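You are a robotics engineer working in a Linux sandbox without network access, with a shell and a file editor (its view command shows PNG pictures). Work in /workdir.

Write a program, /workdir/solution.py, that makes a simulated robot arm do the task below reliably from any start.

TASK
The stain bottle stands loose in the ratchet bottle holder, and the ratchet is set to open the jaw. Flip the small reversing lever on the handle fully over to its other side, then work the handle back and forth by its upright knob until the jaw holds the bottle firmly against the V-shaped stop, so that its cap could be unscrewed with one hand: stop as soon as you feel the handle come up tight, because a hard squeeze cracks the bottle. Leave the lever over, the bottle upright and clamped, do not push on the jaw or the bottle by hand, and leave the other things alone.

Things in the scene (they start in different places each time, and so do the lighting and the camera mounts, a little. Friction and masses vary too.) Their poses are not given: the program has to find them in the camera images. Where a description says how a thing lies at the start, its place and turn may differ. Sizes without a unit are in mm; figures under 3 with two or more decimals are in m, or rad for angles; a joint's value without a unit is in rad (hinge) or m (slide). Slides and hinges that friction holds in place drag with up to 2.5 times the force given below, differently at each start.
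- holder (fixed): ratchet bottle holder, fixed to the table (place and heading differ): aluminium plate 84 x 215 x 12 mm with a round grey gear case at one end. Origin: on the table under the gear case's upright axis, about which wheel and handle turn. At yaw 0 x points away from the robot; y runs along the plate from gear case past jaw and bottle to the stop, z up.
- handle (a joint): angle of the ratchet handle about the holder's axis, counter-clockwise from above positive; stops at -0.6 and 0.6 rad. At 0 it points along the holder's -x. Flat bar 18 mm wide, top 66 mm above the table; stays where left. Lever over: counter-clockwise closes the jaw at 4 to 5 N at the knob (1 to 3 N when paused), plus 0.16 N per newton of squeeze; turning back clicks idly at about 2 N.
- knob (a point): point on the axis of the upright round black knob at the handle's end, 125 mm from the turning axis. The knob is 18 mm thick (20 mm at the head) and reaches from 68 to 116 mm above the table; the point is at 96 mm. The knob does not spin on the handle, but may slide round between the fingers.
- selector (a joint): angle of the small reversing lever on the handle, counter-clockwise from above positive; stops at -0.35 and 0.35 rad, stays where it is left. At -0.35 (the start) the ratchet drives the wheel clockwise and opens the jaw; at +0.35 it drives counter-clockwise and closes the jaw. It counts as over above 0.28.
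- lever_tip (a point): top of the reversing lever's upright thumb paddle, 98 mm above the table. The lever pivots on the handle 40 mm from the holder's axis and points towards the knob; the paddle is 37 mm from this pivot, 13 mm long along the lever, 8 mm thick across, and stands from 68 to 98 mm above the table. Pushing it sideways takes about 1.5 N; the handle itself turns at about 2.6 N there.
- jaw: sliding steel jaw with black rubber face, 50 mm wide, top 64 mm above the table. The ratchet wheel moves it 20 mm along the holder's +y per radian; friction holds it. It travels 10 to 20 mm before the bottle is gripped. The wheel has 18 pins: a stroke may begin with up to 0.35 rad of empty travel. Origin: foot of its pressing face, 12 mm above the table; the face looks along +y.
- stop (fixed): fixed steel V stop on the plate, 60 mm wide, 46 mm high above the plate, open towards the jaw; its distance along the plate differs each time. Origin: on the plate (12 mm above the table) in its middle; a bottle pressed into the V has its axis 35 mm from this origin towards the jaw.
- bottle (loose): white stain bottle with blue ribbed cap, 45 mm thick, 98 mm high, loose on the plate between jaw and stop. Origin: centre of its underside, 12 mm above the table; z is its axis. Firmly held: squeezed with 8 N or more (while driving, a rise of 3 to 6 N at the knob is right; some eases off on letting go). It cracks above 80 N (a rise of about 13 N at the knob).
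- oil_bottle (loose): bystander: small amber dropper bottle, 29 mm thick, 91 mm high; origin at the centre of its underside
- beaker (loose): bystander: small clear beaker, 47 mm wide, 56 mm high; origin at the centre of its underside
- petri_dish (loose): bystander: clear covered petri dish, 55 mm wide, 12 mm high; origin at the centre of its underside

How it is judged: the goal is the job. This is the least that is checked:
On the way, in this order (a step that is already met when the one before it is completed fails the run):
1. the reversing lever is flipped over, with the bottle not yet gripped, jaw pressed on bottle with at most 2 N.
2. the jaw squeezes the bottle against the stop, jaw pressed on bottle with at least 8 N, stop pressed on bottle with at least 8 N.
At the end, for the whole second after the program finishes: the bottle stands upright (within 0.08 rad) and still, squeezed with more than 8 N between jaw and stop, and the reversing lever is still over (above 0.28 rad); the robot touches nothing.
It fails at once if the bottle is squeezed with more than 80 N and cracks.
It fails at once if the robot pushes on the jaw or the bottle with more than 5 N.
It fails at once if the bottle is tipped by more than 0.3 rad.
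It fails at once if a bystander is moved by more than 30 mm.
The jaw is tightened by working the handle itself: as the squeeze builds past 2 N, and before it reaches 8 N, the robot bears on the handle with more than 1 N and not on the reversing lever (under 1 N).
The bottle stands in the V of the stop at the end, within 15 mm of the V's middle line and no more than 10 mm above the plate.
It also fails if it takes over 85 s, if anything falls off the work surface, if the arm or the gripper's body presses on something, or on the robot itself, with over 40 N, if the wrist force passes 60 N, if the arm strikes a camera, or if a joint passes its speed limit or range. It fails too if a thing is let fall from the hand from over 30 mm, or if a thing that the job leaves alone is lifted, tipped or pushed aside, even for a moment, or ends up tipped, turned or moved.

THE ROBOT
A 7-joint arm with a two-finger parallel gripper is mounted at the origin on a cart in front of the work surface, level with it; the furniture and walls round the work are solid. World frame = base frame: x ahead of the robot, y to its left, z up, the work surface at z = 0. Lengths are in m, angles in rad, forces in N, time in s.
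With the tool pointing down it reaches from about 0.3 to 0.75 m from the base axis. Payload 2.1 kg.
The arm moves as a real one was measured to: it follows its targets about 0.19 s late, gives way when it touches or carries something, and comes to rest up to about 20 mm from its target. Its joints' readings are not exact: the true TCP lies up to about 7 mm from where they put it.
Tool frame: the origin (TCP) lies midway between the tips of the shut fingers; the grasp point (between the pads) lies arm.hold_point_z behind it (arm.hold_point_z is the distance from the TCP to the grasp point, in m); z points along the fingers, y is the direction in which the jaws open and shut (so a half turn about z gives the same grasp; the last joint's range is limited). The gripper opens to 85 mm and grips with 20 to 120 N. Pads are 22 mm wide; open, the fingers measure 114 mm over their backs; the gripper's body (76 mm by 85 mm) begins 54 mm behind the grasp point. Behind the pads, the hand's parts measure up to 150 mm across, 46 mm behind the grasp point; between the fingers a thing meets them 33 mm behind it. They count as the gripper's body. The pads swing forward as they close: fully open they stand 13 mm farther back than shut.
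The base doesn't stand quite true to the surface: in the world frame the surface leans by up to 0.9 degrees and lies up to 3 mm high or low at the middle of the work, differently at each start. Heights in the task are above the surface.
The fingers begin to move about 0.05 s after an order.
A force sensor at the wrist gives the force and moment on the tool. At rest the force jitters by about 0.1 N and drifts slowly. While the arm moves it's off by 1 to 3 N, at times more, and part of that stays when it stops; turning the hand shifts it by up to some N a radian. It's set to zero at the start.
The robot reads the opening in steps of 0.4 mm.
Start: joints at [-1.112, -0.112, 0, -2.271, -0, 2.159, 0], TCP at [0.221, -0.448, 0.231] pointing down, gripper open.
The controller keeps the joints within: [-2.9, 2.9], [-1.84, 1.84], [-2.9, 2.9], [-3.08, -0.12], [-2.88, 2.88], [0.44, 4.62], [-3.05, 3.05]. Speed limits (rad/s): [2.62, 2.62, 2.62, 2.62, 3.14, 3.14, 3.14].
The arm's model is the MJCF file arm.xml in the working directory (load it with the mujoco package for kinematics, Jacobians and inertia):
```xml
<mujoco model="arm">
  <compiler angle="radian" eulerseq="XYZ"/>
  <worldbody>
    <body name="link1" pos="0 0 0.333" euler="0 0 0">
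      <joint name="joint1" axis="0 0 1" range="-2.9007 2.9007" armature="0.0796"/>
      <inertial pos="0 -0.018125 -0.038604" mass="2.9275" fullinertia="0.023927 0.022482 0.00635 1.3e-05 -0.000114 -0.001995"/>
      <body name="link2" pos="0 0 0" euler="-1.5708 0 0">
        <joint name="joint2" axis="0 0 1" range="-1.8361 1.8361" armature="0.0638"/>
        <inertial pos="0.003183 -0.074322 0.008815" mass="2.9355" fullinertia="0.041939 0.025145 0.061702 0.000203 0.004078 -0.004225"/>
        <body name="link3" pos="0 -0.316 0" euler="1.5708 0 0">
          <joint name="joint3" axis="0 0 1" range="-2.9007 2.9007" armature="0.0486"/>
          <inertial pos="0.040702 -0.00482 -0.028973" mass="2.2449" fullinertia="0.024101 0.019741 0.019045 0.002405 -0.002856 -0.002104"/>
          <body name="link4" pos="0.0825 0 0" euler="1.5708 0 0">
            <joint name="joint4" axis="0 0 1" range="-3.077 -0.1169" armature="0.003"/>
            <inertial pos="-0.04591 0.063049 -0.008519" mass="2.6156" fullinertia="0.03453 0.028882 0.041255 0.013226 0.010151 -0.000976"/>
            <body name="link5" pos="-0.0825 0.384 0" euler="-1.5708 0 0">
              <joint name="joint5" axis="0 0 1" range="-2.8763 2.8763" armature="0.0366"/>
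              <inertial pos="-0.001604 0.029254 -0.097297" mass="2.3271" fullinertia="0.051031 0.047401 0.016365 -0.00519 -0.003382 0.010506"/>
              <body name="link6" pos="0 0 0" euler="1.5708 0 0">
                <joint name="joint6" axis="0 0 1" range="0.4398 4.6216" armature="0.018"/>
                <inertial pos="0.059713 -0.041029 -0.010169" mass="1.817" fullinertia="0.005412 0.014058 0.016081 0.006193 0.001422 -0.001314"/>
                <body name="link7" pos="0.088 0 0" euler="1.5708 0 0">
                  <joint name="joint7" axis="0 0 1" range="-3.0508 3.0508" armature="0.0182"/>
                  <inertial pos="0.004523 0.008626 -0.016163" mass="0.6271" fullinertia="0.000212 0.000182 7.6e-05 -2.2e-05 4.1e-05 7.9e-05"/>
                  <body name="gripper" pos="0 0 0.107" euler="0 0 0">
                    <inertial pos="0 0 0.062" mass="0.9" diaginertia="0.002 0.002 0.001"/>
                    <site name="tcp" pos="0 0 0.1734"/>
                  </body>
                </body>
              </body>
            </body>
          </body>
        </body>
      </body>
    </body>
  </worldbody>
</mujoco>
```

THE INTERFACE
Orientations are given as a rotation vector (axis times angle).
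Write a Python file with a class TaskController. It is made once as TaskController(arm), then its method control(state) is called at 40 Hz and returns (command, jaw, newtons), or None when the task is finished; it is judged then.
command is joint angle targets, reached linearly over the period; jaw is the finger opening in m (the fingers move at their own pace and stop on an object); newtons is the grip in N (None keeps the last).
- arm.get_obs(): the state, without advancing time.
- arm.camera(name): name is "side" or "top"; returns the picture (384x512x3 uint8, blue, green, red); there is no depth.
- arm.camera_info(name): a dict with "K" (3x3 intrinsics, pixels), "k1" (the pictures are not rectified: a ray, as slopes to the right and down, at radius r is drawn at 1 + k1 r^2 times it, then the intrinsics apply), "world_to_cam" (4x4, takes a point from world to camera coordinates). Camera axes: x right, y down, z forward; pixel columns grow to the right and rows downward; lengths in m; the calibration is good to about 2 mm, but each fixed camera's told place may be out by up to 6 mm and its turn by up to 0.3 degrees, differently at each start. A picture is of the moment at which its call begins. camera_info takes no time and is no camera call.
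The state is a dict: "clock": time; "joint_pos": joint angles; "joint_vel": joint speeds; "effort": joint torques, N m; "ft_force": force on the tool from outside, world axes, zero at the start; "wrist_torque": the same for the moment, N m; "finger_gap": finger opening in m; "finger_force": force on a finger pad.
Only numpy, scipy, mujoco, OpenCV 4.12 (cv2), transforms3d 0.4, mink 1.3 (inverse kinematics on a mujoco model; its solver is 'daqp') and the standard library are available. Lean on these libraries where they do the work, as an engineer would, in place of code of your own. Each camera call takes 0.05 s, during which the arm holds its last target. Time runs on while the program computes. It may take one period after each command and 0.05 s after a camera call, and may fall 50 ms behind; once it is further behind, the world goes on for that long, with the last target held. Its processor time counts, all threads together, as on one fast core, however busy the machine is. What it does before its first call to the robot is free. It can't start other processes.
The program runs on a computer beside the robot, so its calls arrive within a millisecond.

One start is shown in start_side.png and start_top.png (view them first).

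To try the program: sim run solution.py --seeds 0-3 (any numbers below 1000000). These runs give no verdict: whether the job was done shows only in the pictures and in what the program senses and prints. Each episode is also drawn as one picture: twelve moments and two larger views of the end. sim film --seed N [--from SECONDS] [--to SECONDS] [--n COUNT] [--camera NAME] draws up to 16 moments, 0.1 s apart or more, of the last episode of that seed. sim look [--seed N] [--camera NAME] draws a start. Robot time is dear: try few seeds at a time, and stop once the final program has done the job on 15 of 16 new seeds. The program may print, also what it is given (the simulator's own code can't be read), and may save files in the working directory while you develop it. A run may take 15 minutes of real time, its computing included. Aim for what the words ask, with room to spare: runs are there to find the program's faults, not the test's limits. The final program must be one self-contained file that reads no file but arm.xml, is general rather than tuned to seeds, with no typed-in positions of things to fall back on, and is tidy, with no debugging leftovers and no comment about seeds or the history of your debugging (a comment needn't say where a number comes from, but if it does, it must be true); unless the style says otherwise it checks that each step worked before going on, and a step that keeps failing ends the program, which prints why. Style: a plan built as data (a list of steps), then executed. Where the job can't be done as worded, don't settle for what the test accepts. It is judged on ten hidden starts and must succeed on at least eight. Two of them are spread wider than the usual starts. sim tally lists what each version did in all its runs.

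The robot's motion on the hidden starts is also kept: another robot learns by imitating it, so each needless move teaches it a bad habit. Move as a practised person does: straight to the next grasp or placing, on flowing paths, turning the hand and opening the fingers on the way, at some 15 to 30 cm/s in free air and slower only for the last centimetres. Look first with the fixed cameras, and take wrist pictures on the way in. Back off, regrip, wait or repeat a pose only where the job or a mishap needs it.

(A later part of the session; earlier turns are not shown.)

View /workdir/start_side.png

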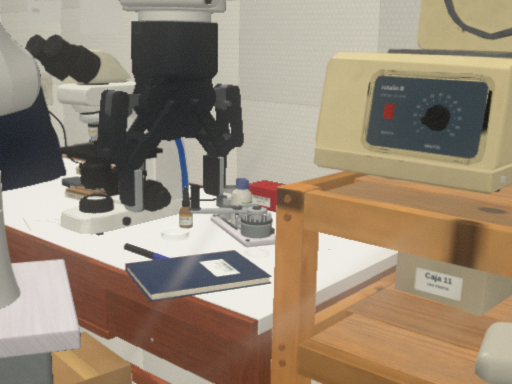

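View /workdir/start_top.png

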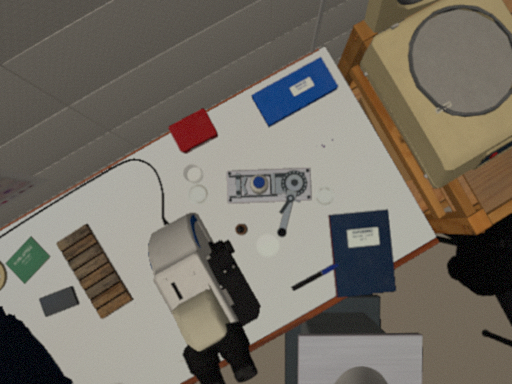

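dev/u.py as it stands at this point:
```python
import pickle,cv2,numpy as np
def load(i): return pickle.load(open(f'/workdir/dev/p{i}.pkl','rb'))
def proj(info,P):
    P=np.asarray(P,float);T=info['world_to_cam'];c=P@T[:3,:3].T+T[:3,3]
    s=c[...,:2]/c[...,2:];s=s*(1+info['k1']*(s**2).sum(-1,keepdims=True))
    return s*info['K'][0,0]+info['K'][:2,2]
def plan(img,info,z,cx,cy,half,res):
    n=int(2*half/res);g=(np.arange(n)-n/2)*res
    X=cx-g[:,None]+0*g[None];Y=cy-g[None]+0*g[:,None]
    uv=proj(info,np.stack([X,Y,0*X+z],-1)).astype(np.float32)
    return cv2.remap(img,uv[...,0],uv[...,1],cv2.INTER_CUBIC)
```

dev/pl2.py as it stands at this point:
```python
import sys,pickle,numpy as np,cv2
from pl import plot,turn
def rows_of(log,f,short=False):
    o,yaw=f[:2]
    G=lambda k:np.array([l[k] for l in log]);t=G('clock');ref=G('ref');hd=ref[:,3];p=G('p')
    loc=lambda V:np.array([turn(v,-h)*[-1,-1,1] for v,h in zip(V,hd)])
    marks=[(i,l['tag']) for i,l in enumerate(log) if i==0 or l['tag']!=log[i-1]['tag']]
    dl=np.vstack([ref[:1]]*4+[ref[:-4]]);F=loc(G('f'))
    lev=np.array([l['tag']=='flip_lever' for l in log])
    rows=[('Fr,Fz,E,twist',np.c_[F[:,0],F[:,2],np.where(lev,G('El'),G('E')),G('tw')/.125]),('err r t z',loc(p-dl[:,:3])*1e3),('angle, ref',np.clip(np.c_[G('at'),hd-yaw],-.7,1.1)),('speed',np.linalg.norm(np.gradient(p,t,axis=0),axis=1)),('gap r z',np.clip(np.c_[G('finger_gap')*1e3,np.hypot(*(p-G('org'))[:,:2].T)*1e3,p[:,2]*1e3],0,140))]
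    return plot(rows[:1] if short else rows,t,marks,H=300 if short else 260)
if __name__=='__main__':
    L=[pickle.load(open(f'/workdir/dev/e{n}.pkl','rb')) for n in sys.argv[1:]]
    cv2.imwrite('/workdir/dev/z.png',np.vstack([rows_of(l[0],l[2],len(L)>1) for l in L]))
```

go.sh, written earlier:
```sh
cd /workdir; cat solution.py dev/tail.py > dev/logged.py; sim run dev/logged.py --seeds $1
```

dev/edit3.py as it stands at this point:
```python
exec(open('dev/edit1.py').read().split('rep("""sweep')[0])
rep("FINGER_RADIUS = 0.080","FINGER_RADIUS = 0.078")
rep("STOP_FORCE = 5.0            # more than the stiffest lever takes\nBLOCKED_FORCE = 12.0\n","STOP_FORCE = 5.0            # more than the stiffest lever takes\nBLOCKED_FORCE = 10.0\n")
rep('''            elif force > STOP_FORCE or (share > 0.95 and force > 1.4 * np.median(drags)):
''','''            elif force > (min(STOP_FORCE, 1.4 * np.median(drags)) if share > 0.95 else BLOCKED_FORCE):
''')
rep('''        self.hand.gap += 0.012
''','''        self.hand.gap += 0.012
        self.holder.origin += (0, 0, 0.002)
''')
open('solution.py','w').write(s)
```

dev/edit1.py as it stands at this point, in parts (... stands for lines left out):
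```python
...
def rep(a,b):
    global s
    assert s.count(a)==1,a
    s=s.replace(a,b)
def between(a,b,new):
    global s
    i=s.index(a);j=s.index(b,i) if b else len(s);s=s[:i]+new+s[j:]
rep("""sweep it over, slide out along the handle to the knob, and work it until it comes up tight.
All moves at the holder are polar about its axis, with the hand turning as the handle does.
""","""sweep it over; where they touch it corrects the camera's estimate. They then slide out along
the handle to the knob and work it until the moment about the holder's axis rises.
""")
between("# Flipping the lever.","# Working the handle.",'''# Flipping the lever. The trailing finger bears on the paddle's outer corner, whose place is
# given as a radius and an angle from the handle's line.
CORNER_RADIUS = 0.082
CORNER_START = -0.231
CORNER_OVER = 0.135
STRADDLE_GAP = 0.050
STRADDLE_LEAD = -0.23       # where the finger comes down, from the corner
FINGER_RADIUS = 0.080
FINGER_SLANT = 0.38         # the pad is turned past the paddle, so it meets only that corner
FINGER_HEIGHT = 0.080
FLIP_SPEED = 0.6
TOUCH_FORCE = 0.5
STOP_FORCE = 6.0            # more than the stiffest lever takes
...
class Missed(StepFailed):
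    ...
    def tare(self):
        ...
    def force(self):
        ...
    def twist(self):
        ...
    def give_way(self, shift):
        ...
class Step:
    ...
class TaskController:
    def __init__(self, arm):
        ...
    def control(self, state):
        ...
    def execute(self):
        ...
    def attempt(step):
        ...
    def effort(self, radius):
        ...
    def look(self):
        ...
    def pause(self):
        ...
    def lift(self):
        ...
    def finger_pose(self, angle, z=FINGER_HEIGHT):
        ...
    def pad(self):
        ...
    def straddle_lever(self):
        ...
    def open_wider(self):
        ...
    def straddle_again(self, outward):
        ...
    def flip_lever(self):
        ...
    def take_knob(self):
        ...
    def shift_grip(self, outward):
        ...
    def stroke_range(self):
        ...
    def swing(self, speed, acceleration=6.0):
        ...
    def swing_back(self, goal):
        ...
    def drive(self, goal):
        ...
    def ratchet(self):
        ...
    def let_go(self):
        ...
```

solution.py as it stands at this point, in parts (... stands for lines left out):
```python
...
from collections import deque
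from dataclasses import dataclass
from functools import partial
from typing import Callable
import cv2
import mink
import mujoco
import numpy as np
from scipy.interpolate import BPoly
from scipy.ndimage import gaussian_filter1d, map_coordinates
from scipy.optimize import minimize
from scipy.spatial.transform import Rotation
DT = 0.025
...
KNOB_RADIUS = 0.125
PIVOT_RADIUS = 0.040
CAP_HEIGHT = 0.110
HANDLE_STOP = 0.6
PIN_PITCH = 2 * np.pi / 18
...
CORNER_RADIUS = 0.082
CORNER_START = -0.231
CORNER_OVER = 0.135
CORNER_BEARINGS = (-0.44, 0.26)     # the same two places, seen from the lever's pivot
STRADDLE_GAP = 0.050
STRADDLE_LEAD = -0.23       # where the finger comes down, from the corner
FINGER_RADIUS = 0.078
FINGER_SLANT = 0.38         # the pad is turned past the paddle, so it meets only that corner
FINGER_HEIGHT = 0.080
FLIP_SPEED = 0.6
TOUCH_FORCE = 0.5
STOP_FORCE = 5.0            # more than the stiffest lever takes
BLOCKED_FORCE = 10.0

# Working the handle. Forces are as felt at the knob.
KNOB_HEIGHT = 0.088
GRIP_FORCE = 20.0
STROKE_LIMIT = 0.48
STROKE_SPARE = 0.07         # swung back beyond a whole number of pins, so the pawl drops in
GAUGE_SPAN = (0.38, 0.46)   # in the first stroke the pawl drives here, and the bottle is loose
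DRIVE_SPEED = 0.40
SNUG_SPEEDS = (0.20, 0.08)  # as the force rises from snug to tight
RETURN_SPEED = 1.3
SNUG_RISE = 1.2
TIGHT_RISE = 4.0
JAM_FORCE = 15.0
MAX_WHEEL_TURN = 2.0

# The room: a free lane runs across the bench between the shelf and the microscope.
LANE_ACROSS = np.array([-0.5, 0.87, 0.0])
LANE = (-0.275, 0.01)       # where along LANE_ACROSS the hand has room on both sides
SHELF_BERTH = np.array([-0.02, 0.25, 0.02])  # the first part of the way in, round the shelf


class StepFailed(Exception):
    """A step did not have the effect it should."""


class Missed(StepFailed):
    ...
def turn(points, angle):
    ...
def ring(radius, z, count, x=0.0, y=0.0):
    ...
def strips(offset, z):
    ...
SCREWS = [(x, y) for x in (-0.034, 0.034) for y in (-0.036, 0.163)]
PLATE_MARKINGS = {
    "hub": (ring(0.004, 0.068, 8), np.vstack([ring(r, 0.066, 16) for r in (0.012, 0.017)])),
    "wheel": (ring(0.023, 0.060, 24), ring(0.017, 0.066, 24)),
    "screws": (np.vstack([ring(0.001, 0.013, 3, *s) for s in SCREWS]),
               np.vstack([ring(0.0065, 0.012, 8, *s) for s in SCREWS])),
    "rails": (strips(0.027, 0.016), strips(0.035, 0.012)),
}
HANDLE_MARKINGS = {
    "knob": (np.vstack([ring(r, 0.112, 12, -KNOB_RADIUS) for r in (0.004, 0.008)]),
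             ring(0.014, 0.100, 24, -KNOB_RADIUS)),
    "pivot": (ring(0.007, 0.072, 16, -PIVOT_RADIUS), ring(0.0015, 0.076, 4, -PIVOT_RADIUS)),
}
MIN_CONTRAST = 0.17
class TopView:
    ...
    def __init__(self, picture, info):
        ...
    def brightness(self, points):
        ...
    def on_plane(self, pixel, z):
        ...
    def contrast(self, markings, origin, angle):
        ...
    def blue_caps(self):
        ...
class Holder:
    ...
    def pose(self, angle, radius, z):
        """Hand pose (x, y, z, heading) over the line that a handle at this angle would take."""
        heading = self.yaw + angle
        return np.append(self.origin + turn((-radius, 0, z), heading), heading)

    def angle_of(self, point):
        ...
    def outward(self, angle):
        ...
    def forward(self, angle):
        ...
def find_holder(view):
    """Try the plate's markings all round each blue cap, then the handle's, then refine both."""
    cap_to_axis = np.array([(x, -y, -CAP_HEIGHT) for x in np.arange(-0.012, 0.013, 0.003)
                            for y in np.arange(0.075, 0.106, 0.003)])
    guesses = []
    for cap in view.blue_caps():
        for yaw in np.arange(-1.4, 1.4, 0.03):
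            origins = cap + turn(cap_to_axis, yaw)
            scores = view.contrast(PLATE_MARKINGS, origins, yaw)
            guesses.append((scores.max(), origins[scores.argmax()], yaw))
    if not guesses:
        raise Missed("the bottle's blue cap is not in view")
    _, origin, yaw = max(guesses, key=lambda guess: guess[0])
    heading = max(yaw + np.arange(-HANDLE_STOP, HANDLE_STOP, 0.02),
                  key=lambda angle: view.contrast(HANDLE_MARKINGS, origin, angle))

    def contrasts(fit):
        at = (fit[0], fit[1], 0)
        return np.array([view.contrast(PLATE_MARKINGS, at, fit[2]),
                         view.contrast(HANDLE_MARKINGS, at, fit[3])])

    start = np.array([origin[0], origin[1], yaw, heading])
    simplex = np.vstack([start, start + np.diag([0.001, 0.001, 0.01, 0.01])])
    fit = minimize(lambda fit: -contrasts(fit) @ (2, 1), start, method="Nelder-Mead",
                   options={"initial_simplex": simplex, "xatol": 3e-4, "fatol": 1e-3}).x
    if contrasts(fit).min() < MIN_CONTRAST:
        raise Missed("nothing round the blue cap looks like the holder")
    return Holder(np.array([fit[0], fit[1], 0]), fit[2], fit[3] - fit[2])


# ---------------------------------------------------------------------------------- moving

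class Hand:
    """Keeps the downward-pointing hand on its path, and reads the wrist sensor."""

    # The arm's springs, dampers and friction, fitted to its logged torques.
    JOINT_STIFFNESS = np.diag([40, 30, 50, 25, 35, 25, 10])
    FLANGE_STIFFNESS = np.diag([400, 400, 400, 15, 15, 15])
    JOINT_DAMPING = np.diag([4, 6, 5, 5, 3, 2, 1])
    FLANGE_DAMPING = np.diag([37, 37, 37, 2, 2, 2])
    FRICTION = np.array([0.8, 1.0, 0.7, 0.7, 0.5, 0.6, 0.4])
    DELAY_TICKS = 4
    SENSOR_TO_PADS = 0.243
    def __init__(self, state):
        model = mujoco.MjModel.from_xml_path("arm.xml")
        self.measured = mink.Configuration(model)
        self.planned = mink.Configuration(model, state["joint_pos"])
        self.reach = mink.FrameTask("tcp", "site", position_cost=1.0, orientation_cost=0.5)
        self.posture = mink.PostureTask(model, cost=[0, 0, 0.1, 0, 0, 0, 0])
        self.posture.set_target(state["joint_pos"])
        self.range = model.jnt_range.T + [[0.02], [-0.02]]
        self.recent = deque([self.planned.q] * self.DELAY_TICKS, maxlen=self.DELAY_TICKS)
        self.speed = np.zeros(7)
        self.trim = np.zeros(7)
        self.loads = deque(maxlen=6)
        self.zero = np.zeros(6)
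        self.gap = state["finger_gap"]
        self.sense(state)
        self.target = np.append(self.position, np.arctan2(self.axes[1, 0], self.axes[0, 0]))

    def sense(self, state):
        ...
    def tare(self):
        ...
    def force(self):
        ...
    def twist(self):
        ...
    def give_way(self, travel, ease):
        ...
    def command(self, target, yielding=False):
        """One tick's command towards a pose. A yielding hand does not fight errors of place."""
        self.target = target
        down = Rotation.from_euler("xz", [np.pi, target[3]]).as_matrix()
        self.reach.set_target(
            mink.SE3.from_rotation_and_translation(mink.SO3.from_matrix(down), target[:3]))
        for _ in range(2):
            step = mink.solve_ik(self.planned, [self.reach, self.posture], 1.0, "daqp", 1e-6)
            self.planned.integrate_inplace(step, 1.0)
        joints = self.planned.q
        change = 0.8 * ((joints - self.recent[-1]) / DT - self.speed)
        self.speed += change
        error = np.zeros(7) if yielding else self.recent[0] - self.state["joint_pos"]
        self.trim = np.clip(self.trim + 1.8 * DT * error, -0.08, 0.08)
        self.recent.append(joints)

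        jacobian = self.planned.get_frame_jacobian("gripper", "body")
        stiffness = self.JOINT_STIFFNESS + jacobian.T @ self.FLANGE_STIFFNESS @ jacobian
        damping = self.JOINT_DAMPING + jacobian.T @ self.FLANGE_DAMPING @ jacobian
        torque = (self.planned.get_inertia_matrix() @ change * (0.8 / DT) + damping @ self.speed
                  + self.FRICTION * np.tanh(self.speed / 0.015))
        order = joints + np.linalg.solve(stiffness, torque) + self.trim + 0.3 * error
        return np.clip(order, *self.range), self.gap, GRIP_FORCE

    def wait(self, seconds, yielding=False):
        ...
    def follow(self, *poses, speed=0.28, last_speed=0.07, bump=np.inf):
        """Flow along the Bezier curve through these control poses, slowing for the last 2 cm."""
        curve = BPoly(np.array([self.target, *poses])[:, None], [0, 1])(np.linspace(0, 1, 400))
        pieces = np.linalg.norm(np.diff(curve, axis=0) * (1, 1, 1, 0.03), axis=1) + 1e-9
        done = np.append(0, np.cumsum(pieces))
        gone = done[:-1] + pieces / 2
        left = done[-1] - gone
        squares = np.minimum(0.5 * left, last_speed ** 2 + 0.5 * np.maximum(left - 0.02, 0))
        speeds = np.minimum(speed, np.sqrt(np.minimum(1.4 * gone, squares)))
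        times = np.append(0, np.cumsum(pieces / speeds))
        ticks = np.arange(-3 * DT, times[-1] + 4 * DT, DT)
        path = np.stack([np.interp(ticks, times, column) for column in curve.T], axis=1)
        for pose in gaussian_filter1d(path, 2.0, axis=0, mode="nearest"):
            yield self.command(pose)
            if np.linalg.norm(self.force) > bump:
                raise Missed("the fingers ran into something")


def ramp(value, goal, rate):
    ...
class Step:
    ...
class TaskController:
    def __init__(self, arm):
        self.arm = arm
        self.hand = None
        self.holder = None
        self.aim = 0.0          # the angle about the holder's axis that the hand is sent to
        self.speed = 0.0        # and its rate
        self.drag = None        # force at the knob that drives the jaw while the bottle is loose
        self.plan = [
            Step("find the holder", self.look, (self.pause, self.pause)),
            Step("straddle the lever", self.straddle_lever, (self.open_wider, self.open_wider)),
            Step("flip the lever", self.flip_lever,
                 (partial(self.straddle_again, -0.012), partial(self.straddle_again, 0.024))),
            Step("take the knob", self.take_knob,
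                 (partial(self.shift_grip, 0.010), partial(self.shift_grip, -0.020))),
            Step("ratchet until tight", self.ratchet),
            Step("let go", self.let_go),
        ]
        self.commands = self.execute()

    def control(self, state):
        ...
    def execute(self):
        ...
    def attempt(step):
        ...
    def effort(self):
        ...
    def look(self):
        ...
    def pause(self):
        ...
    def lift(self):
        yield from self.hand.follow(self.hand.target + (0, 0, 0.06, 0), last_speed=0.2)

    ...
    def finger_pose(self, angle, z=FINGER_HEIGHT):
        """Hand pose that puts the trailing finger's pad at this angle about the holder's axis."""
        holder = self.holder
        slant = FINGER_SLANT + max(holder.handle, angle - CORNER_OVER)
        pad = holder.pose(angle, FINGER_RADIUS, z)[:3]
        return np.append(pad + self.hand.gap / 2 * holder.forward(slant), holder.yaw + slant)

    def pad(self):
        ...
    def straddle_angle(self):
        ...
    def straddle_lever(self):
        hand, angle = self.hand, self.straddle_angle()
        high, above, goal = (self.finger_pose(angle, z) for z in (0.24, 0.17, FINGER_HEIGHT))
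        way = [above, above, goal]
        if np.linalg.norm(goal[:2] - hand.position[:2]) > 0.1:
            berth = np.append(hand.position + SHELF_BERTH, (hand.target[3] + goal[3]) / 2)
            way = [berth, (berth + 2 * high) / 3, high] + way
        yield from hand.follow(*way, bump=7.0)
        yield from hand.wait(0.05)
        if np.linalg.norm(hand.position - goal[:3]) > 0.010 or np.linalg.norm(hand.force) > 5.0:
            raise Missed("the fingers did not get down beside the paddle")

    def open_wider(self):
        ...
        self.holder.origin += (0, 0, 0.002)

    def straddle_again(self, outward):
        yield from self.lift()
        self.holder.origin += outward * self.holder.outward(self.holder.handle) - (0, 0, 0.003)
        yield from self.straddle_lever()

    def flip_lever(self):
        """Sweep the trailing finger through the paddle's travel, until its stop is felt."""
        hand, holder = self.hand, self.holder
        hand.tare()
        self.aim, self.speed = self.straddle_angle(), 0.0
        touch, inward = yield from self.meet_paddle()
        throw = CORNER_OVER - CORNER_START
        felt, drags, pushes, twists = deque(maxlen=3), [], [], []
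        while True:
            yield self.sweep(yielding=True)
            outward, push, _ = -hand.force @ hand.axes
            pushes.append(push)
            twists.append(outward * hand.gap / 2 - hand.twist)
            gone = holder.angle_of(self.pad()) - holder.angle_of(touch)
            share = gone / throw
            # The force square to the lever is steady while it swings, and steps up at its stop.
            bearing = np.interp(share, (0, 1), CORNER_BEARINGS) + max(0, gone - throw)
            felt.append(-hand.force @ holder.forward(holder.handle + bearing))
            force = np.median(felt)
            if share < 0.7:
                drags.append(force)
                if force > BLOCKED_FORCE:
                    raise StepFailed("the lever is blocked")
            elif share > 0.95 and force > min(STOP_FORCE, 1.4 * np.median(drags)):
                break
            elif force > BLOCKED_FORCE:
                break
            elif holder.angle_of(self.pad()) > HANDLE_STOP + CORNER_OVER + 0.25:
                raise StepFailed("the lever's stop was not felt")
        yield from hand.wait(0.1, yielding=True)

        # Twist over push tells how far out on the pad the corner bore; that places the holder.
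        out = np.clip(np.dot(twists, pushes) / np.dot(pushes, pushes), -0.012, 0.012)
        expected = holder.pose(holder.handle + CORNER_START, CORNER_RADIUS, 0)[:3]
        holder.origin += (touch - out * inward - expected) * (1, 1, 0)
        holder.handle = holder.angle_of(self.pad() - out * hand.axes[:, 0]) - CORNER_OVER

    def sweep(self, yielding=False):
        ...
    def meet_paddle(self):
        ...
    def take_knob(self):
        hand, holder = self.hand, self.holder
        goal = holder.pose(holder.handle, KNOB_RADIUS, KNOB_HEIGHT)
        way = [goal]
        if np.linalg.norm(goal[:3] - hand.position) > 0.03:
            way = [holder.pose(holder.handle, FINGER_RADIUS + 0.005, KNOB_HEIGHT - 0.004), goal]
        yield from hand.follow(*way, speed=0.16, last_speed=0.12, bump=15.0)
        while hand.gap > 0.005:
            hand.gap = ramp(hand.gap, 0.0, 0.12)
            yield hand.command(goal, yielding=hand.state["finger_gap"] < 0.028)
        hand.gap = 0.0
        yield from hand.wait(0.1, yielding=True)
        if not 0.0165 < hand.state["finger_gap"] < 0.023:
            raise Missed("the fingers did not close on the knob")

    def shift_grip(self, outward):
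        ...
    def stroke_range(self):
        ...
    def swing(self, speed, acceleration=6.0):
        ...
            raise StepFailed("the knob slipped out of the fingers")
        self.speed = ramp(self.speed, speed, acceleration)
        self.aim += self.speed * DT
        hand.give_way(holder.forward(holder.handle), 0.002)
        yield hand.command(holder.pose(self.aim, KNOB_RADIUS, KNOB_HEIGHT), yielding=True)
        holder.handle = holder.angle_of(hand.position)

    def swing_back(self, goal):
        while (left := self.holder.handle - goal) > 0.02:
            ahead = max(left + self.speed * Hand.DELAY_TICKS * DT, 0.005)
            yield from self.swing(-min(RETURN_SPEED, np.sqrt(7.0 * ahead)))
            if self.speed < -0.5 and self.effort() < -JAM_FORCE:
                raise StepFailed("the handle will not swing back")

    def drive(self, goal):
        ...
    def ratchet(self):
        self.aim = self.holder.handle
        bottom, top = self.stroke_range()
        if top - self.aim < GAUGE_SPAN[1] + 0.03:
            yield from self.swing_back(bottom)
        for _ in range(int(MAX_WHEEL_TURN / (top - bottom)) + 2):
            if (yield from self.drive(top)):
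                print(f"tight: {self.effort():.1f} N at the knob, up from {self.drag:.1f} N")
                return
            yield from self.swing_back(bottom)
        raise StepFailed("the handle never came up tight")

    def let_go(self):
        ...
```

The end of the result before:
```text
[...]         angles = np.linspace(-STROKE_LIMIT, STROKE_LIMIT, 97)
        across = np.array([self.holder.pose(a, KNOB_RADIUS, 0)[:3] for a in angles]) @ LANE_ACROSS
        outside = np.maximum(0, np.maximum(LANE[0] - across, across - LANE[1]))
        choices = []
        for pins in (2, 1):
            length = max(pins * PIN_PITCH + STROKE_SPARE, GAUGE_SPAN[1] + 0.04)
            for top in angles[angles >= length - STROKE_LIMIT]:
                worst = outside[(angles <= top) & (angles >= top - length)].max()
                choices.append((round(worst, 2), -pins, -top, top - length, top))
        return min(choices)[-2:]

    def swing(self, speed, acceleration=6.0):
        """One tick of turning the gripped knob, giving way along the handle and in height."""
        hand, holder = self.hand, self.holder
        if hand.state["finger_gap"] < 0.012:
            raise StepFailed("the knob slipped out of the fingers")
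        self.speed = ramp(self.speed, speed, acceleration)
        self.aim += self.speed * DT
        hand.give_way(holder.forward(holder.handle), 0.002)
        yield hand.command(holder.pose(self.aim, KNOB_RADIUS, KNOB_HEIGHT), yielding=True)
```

```bash
cd /workdir; cat > dev/clr.py <<'E'
import sys;sys.path[:0]=['dev','.']
import numpy as np,solution as S
from u import load
st=load(0)['st'];n=np.array([-.5,.87]);a=np.array([.87,.5]);C=np.array([.512,-.137])
def clear(P):
    out=[]
    for x,y,z,h in P:
        pts=[np.array([x,y])+S.turn((u,v,0),h-.75)[:2] for u in(0,.085) for v in(-.029,.029)]+list(S.ring(.05,0,12,x,y)[:,:2])
        d=[np.hypot(max(0,-(p-C)@a),max(0,(p-C)@n)) if (p-C)@n>0 or (p-C)@a<0 else (p-C)@n for p in pts]
        out.append([min(d),np.hypot(x-.413,y+.233)-.075])
    return np.array(out)
for by in(.25,.31):
  S.SHELF_BERTH[1]=by
  for o,yaw,h in[((.64,.04),0,-.3),((.64,.04),.3,.1),((.58,.0),-.5,-.3),((.66,.02),-.2,0),((.52,.02),-.4,-.3),((.5,.22),0,0)]:
    c=S.TaskController(None);c.hand=S.Hand(st);c.hand.gap=.05;c.holder=S.Holder(np.array([*o,0]),yaw,h);P=[];Q=[]
    try:
        for q in c.straddle_lever():P.append(c.hand.target);Q.append(c.hand.planned.q)
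    except S.Missed:pass
    k=clear(P);print(by,o,yaw,h,'path',k.min(0).round(3),'goal',k[-1,0].round(3),'flip end',clear([c.finger_pose(h+.2)])[0,0].round(3),'minr',np.hypot(*np.array(P)[:,:2].T).min().round(2),'qd',(abs(np.diff(Q,axis=0)).max()/.025).round(2),'q4',np.min(Q,0)[3].round(2),len(P))
E
python dev/clr.py
```

```text
0.25 (0.64, 0.04) 0 -0.3 path [0.026 0.033] goal 0.052 flip end 0.023 minr 0.36 qd 0.77 q4 -2.66 150
0.25 (0.64, 0.04) 0.3 0.1 path [0.009 0.025] goal 0.043 flip end -0.002 minr 0.37 qd 0.76 q4 -2.65 146
0.25 (0.58, 0.0) -0.5 -0.3 path [0.035 0.04 ] goal 0.059 flip end 0.053 minr 0.36 qd 0.78 q4 -2.68 145
0.25 (0.66, 0.02) -0.2 0 path [0.008 0.023] goal 0.022 flip end -0.011 minr 0.37 qd 0.76 q4 -2.65 149
0.25 (0.52, 0.02) -0.4 -0.3 path [0.074 0.061] goal 0.108 flip end 0.095 minr 0.34 qd 0.83 q4 -2.73 141
0.25 (0.5, 0.22) 0 0 path [0.136 0.087] goal 0.272 flip end 0.234 minr 0.3 qd 0.92 q4 -2.81 159
0.31 (0.64, 0.04) 0 -0.3 path [0.042 0.05 ] goal 0.052 flip end 0.023 minr 0.35 qd 0.81 q4 -2.71 151
0.31 (0.64, 0.04) 0.3 0.1 path [0.023 0.044] goal 0.043 flip end -0.002 minr 0.35 qd 0.79 q4 -2.7 147
0.31 (0.58, 0.0) -0.5 -0.3 path [0.047 0.056] goal 0.059 flip end 0.053 minr 0.34 qd 0.82 q4 -2.72 146
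0.31 (0.66, 0.02) -0.2 0 path [0.022 0.042] goal 0.022 flip end -0.011 minr 0.35 qd 0.79 q4 -2.69 151
0.31 (0.52, 0.02) -0.4 -0.3 path [0.085 0.074] goal 0.108 flip end 0.095 minr 0.32 qd 0.86 q4 -2.76 143
0.31 (0.5, 0.22) 0 0 path [0.146 0.095] goal 0.272 flip end 0.234 minr 0.29 qd 0.95 q4 -2.83 160
```

```bash
cd /workdir; cat > dev/edit5.py <<'E'
exec(open('dev/edit1.py').read().split('rep("""sweep')[0])
rep("[-0.02, 0.25, 0.02])  # the first part of the way in, round the shelf\n","[-0.02, 0.31, 0.02])  # the first part of the way in, round the shelf\nWRIST_HEIGHT = 0.20         # above the fingertips, where the wrist is widest\nMAX_LEAN = 0.25\nMAX_LAG = 0.035             # a hand this far behind its path is being held up\n")
rep('''        """Hand pose (x, y, z, heading) over the line that a handle at this angle would take."""
        heading = self.yaw + angle
        return np.append(self.origin + turn((-radius, 0, z), heading), heading)''','''        """Upright hand pose over the line that a handle at this angle would take."""
        heading = self.yaw + angle
        return np.append(self.origin + turn((-radius, 0, z), heading), (heading, 0.0))''')
rep('''    """Keeps the downward-pointing hand on its path, and reads the wrist sensor."""
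''','''    """Keeps the downward-pointing hand on its path, and reads the wrist sensor.

    A pose is (x, y, z, heading, lean); the lean tips the wrist away from the shelf.
    """
''')
rep("        self.target = np.append(self.position, np.arctan2(self.axes[1, 0], self.axes[0, 0]))\n","        heading = np.arctan2(self.axes[1, 0], self.axes[0, 0])\n        self.target = np.append(self.position, (heading, 0.0))\n")
rep('''        down = Rotation.from_euler("xz", [np.pi, target[3]]).as_matrix()
''','''        lean = Rotation.from_rotvec(target[4] * np.cross((0, 0, 1), LANE_ACROSS))
        down = (lean * Rotation.from_euler("xz", [np.pi, target[3]])).as_matrix()
''')
rep('''        self.target = target
''','''        behind = self.target[:3] - self.position
        if yielding and np.linalg.norm(behind) > MAX_LAG:
            raise StepFailed("the arm is held up")
        self.target = target
''')
rep("(1, 1, 1, 0.03)","(1, 1, 1, 0.03, 0.1)")
rep("self.hand.target + (0, 0, 0.06, 0)","self.hand.target + (0, 0, 0.06, 0, 0)")
rep("(hand.target[3] + goal[3]) / 2","(hand.target[3:] + goal[3:]) / 2")
between("        holder = self.holder\n        slant","    def pad(",'''        holder, half_gap = self.holder, self.hand.gap / 2
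        farthest = holder.pose(holder.handle + 0.55, FINGER_RADIUS, 0)[:3] @ LANE_ACROSS
        lean = np.clip((LANE[0] - farthest) / WRIST_HEIGHT, 0, MAX_LEAN)
        slant = FINGER_SLANT + max(holder.handle, angle - CORNER_OVER)
        pad = holder.pose(angle, FINGER_RADIUS, z + lean * half_gap)[:3]
        return np.append(pad + half_gap * holder.forward(slant), (holder.yaw + slant, lean))

''')
rep('''        behind = self.target[:3] - self.position
        if yielding and np.linalg.norm(behind) > MAX_LAG:''','''        if yielding and np.linalg.norm(self.target[:3] - self.position) > MAX_LAG:''')
rep("MAX_LAG = 0.035 ","MAX_LAG = 0.045 ")
open('solution.py','w').write(s)
E
python dev/edit5.py; awk 'length>100{print FILENAME":"NR}' solution.py
python - <<'E'
import pickle,glob,numpy as np
print([round(max(np.linalg.norm(l['ref'][:3]-l['p']) for l in pickle.load(open(f,'rb'))[0] if l['tag'] in('drive','swing_back','flip_lever')),3) for f in glob.glob('/workdir/dev/e*_*.pkl')])
E
cat solution.py dev/tail.py > dev/logged.py; echo "LANE=(-0.24,0.01)" >> dev/logged.py; sim run dev/logged.py --seeds 5; sh dev/go.sh 513;  sh dev/go.sh 533; sim film --seed 5 --from 3.2 --to 7 --n 6 --camera top
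```

```text
[np.float64(0.026), np.float64(0.025), np.float64(0.024), np.float64(0.024), np.float64(0.024), np.float64(0.025)]
seed 5: ran (18.8 s, 0.25 s of it while the program computed)
  peaks (forces smoothed over 0.04 s; joint_speed as a share of its limit): {'wrist_N': 8.68, 'joint_speed': 0.53}
  printed:
    tight: 10.8 N at the knob, up from 6.3 N
    done: the lever is over and the handle came up tight
    log 626_55 holder [0.627 0.056 0.   ] [0.12 0.1 ] shift out/fwd [-1.4  7.4]
     lever median 3.5 max 7.5; handle moved 0.078; knob first touch at gap 39.1 E -1.1; drag 6.3 peak rise 4.5; angles -0.34..0.18 end -0.10; |Fz|max 8.8; gap 17.7; strokes 4
seed 5 drawn, picture: /workdir/pics/film_25_5.png
1 run
seed 513: ran (16.65 s, 0.2 s of it while the program computed)
  peaks (forces smoothed over 0.04 s; joint_speed as a share of its limit): {'wrist_N': 10.6, 'joint_speed': 0.54}
  printed:
    tight: 10.5 N at the knob, up from 5.4 N
    done: the lever is over and the handle came up tight
    log 575_181 holder [0.575 0.181 0.   ] [0.06 0.1 ] shift out/fwd [1.4 5. ]
     lever median 3.4 max 11.6; handle moved 0.516; knob first touch at gap 21.1 E 16.1; drag 5.4 peak rise 5.5; angles -0.30..0.60 end 0.13; |Fz|max 5.5; gap 17.7; strokes 2
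seed 513 drawn, picture: /workdir/pics/film_26_513.png
1 run
seed 533: ran (13.7 s, 0.23 s of it while the program computed)
  peaks (forces smoothed over 0.04 s; joint_speed as a share of its limit): {'wrist_N': 8.32, 'joint_speed': 0.54}
  printed:
    tight: 11.6 N at the knob, up from 6.7 N
    done: the lever is over and the handle came up tight
    log 548_28 holder [0.549 0.029 0.   ] [-0.38 -0.33] shift out/fwd [-5.3 -1.7]
     lever median 2.7 max 5.9; handle moved 0.043; knob first touch at gap 24.1 E 4.2; drag 6.7 peak rise 5.6; angles -0.30..0.49 end -0.07; |Fz|max 5.4; gap 17.7; strokes 2
seed 533 drawn, picture: /workdir/pics/film_27_533.png
1 run
picture: /workdir/pics/part_0_5.png
```

```bash
cd /workdir/dev; python pl2.py 575_181; cp z.png z2.png; python pl2.py 626_55
```

View /workdir/dev/z2.png

View /workdir/dev/z.png

View /workdir/pics/film_26_513.png

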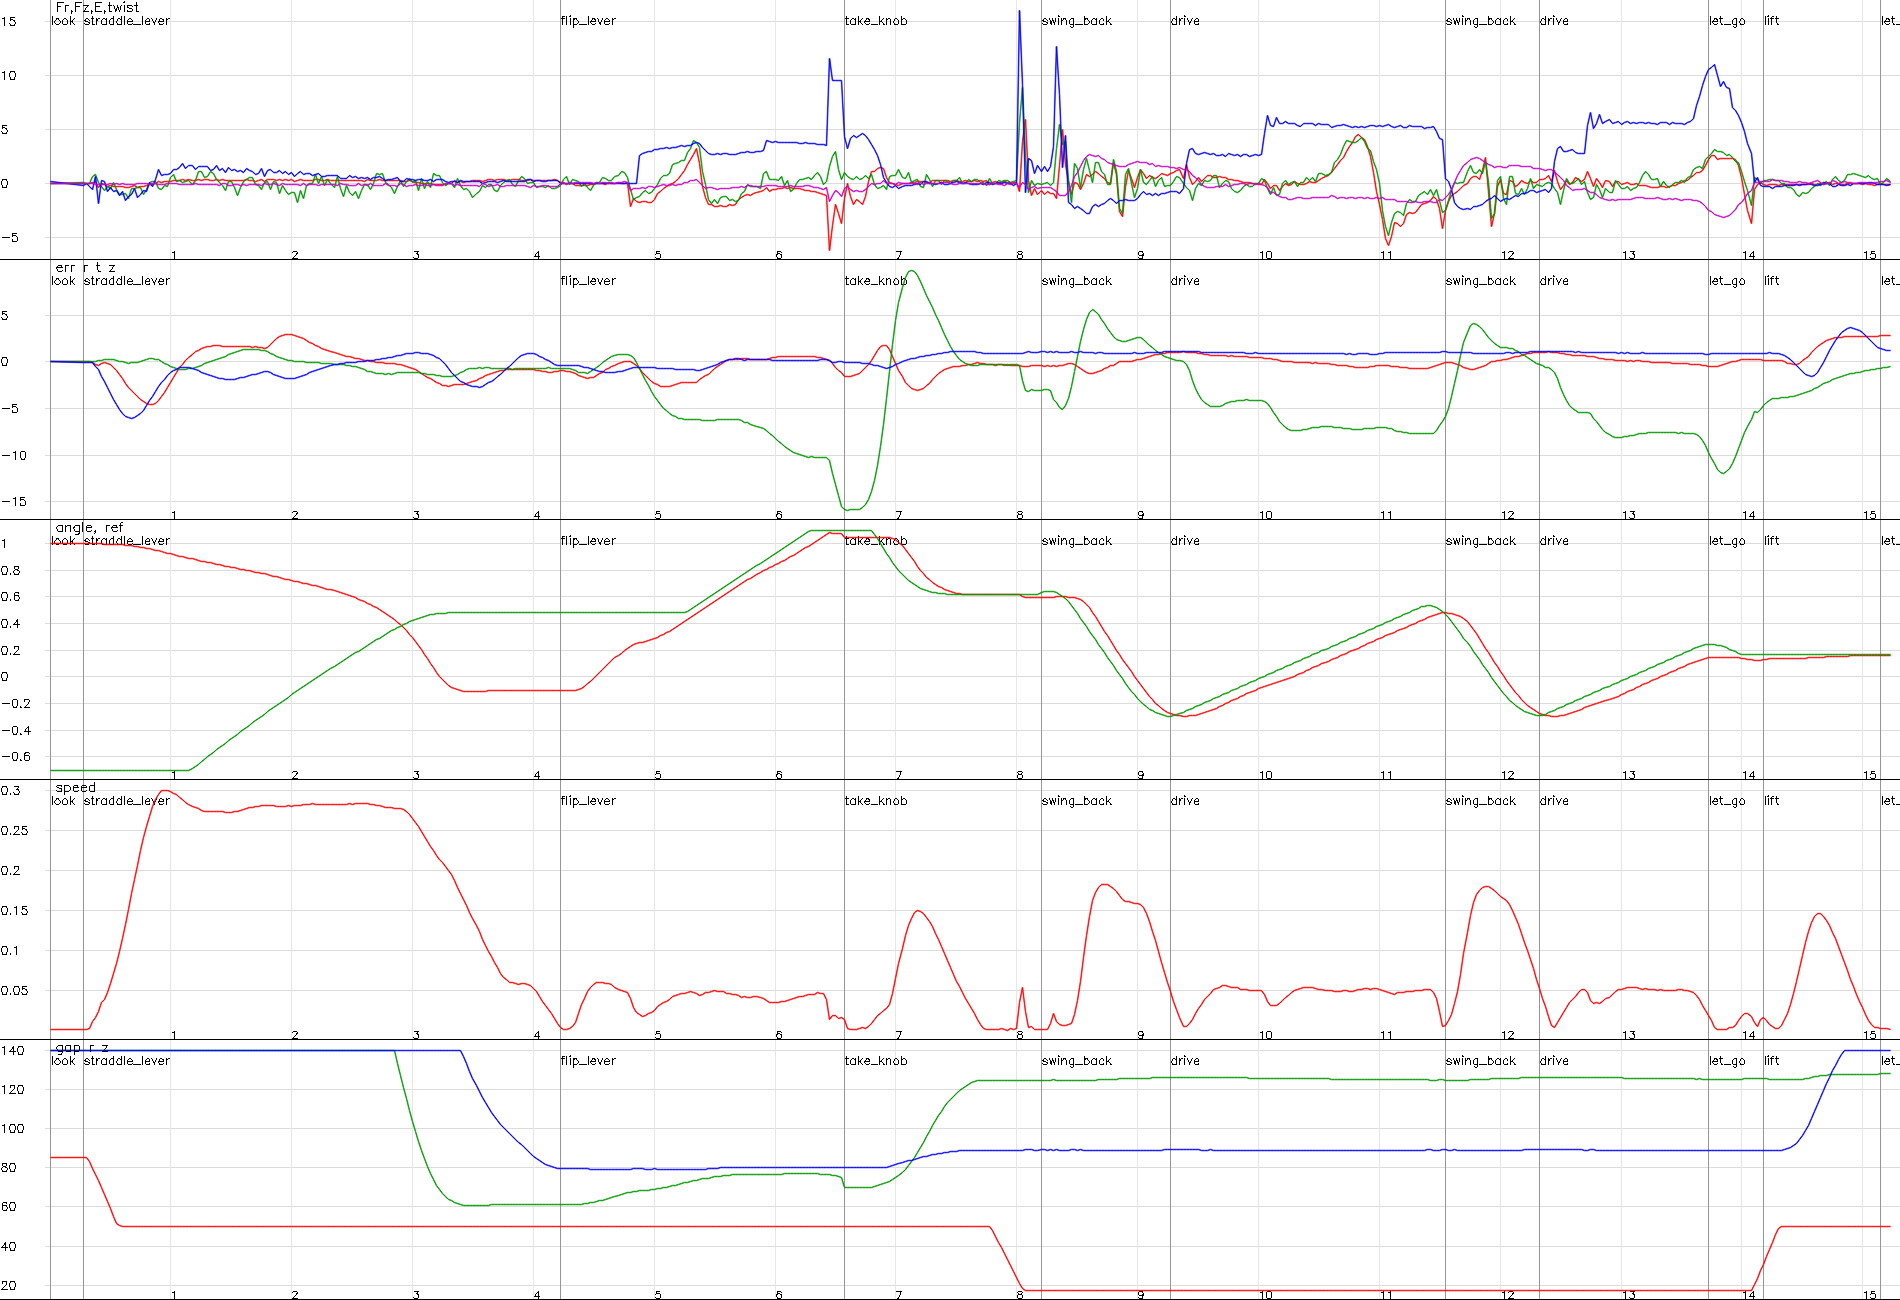

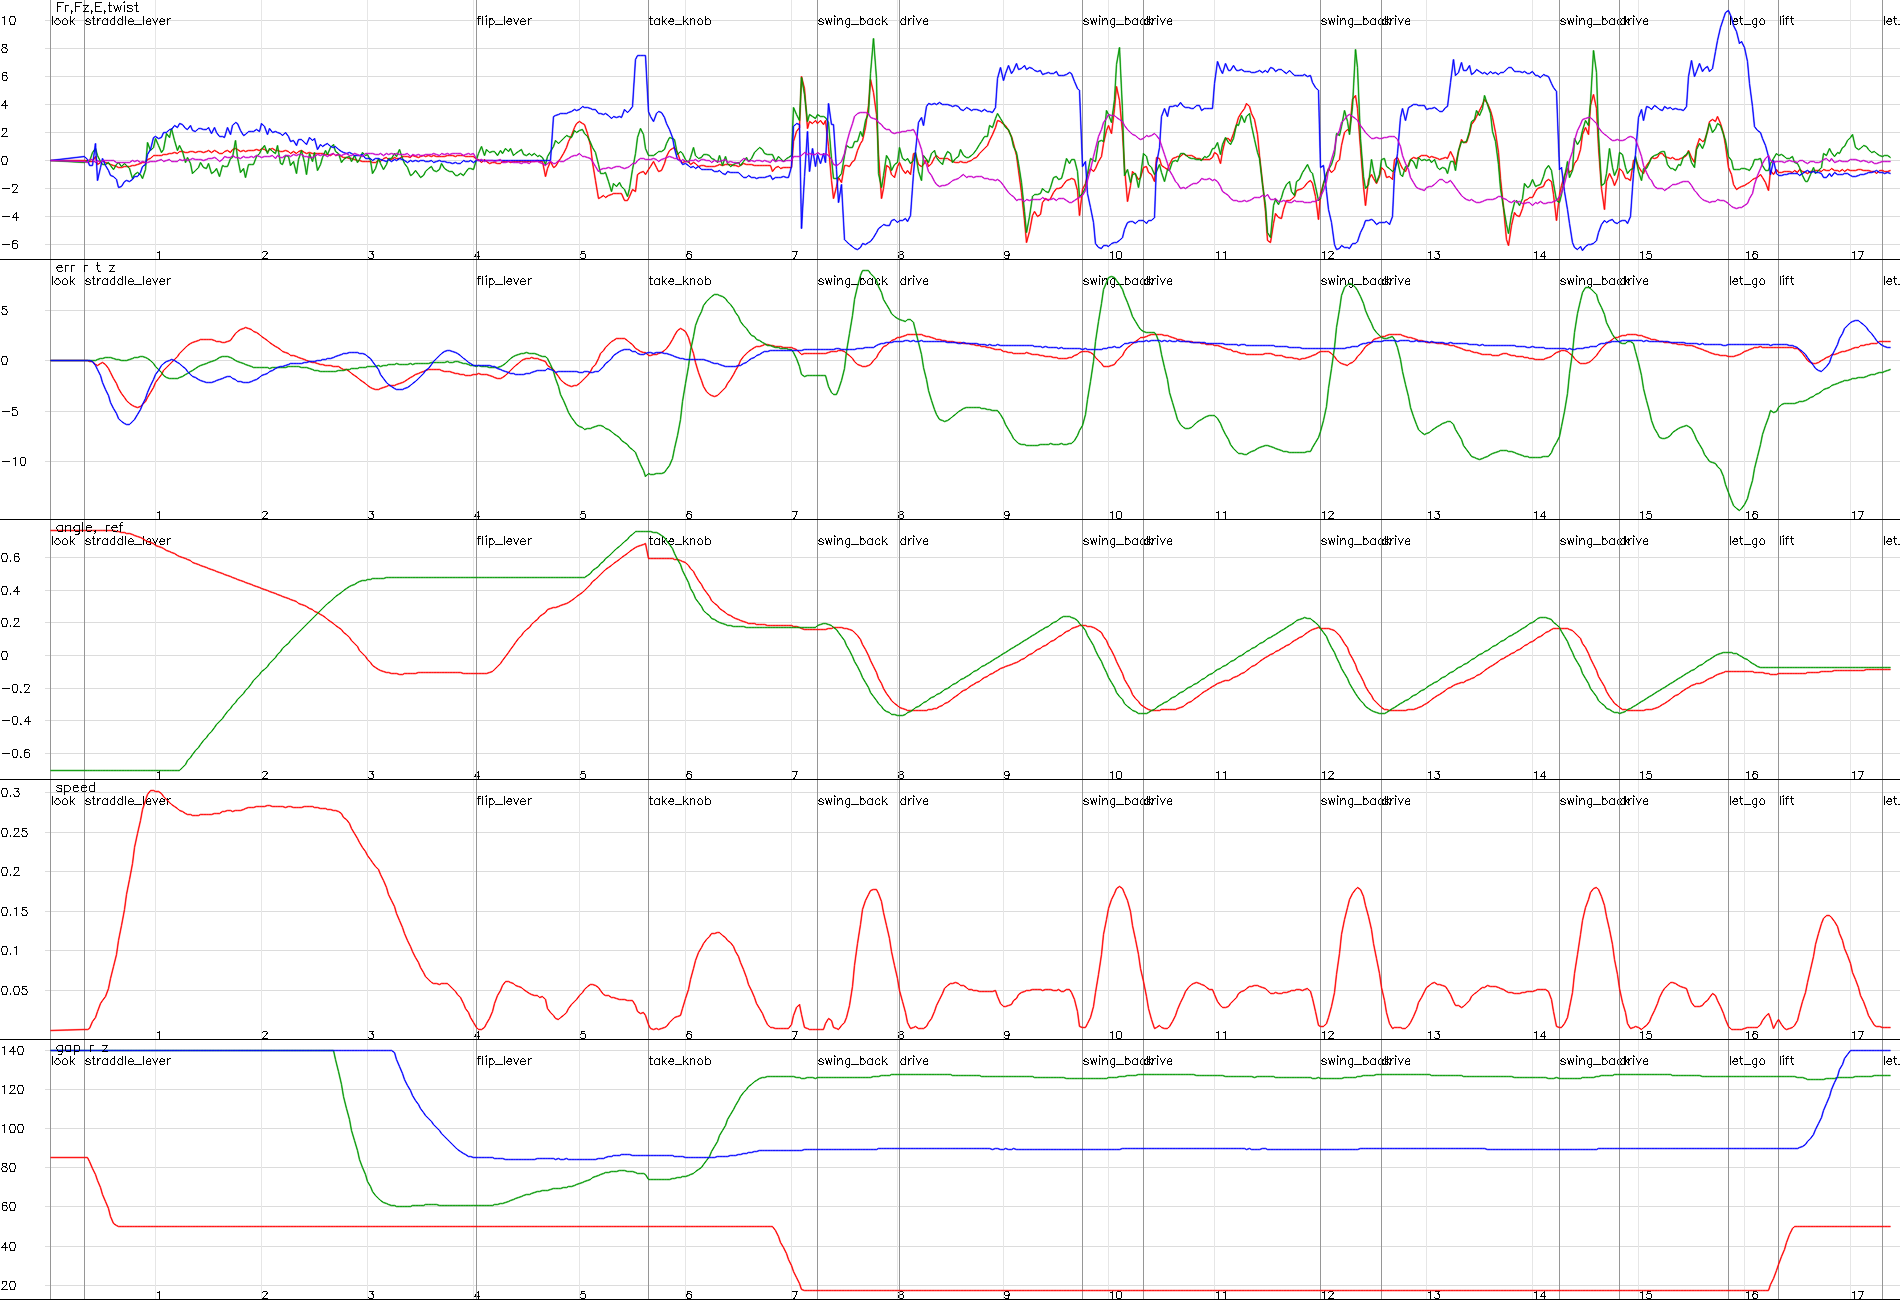

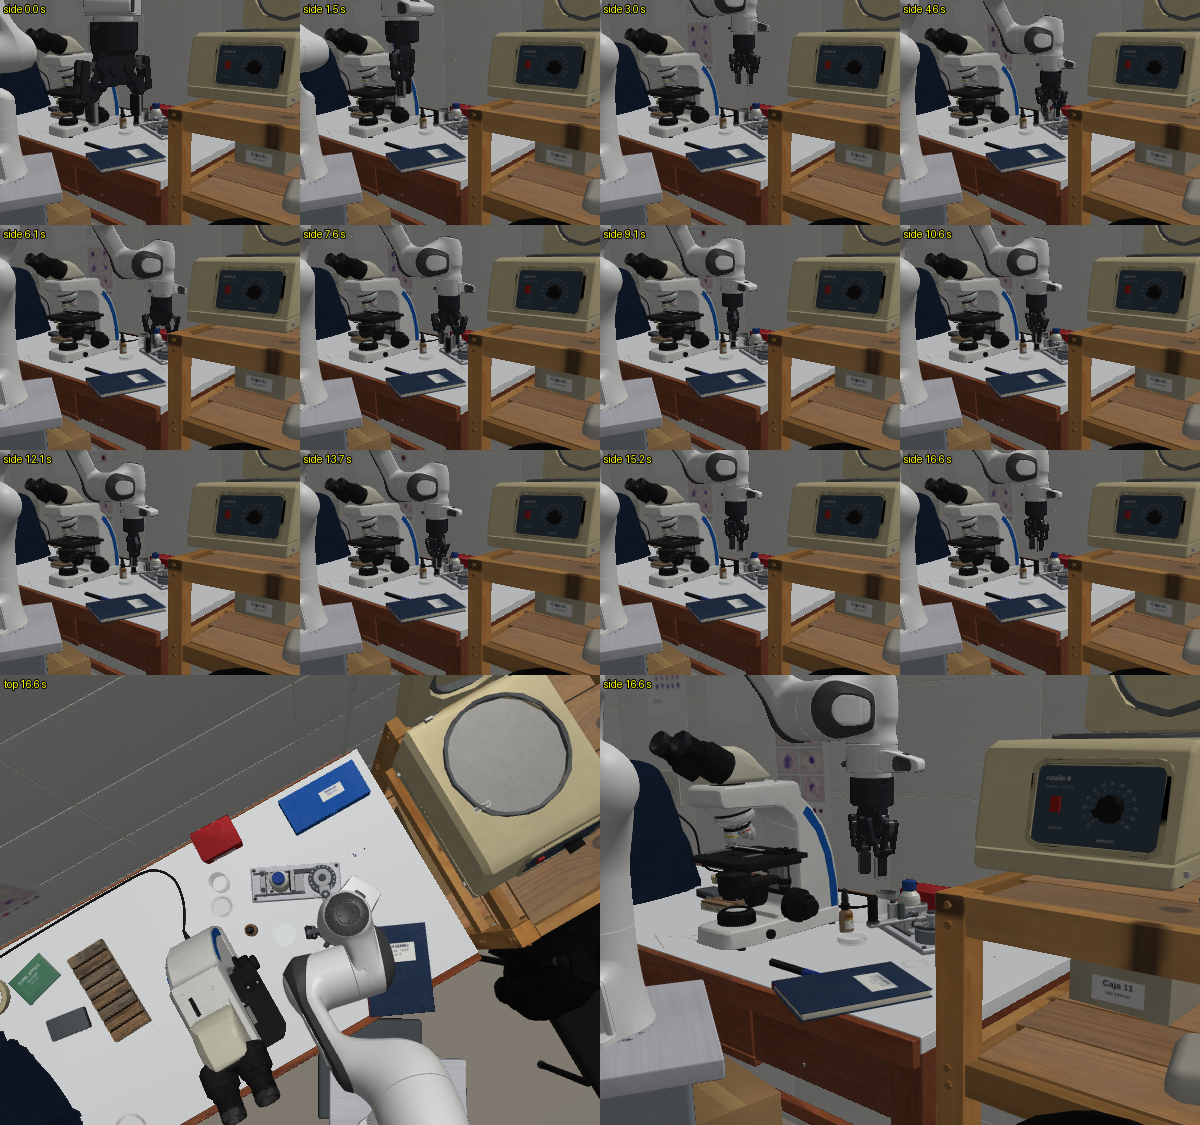

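```bash
cd /workdir; cat > dev/edit6.py <<'E'
exec(open('dev/edit1.py').read().split('rep("""sweep')[0])
rep("STOP_FORCE = 5.0  ","STOP_FORCE = 6.5  ")
between("            if share < 0.7:","        yield from hand.wait(0.1, yielding=True)\n\n        # Twist",'''            if share < 0.7:
                drags.append(force)
                if force > BLOCKED_FORCE:
                    raise StepFailed("the lever is blocked")
                continue
            # A stiff lever takes the handle along, and a step could then be the handle's stop.
            stepped = force > 1.5 * np.median(drags) and holder.handle + gone < HANDLE_STOP - 0.05
            if force > BLOCKED_FORCE or (share > 0.95 and (stepped or force > STOP_FORCE)):
                break
            if holder.handle + gone > HANDLE_STOP + throw + 0.2:
                raise StepFailed("the lever's stop was not felt")
''')
rep('''        holder.handle = holder.angle_of(self.pad() - out * hand.axes[:, 0]) - CORNER_OVER
''','''        corner = holder.angle_of(self.pad() - out * hand.axes[:, 0])
        holder.handle = min(corner - CORNER_OVER, HANDLE_STOP - 0.01)
''')
rep('''        farthest = holder.pose(holder.handle + 0.55, FINGER_RADIUS, 0)[:3] @ LANE_ACROSS
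''','''        handle = max(holder.handle, angle - CORNER_OVER)
        farthest = holder.pose(handle + 0.55, FINGER_RADIUS, 0)[:3] @ LANE_ACROSS
''')
rep("slant = FINGER_SLANT + max(holder.handle, angle - CORNER_OVER)","slant = handle + FINGER_SLANT")
rep("        self.aim = self.holder.handle\n","        self.aim, self.speed = self.holder.handle, 0.0\n")
rep("        while hand.gap > 0.005:\n","        hand.tare()\n        while hand.gap > 0.005:\n")
open('solution.py','w').write(s)
E
python dev/edit6.py; awk 'length>100{print FILENAME":"NR}' solution.py; sh dev/go.sh 513; sh dev/go.sh 20-22
```

```text
seed 513: ran (16.5 s, 0.2 s of it while the program computed)
  peaks (forces smoothed over 0.04 s; joint_speed as a share of its limit): {'wrist_N': 8.67, 'joint_speed': 0.54}
  printed:
    tight: 10.3 N at the knob, up from 5.1 N
    done: the lever is over and the handle came up tight
    log 575_181 holder [0.575 0.181 0.   ] [0.06 0.1 ] shift out/fwd [1.4 5. ]
     lever median 3.4 max 11.6; handle moved 0.489; knob first touch at gap 21.1 E -3.0; drag 5.1 peak rise 5.5; angles -0.30..0.59 end 0.14; |Fz|max 5.9; gap 17.7; strokes 2
seed 513 drawn, picture: /workdir/pics/film_28_513.png
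1 run
seed 20: ran (14.05 s, 0.23 s of it while the program computed)
  peaks (forces smoothed over 0.04 s; joint_speed as a share of its limit): {'wrist_N': 6.9, 'joint_speed': 0.54}
  printed:
    tight: 10.1 N at the knob, up from 5.5 N
    done: the lever is over and the handle came up tight
    log 606_24 holder [0.607 0.024 0.   ] [-0.09  0.05] shift out/fwd [-7.2 -4.7]
     lever median 2.8 max 4.7; handle moved 0.080; drag 5.5 peak rise 4.9; angles -0.29..0.48 end -0.14; |Fz|max 4.9; gap 17.7; strokes 2
seed 21: ran (14.48 s, 0.23 s of it while the program computed)
  peaks (forces smoothed over 0.04 s; joint_speed as a share of its limit): {'wrist_N': 7.24, 'joint_speed': 0.54}
  printed:
    tight: 10.8 N at the knob, up from 5.4 N
    done: the lever is over and the handle came up tight
    log 581_114 holder [0.581 0.115 0.   ] [-0.01  0.03] shift out/fwd [5.1 9.4]
     lever median 2.3 max 4.1; handle moved 0.091; knob first touch at gap 24.1 E 1.3; drag 5.4 peak rise 5.9; angles -0.30..0.48 end -0.13; |Fz|max 5.1; gap 17.7; strokes 2
seed 22: ran (16.77 s, 0.22 s of it while the program computed)
  peaks (forces smoothed over 0.04 s; joint_speed as a share of its limit): {'wrist_N': 7.91, 'joint_speed': 0.58}
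  printed:
    tight: 10.2 N at the knob, up from 5.0 N
    done: the lever is over and the handle came up tight
    log 536_176 holder [0.536 0.177 0.   ] [0.21 0.1 ] shift out/fwd [-6.8 -0.5]
     lever median 3.2 max 9.8; handle moved 0.491; drag 5.0 peak rise 5.7; angles -0.30..0.59 end 0.24; |Fz|max 5.7; gap 17.7; strokes 2
seed 20 drawn, picture: /workdir/pics/film_31_20.png
seed 21 drawn, picture: /workdir/pics/film_31_21.png
seed 22 drawn, picture: /workdir/pics/film_31_22.png
3 run
```

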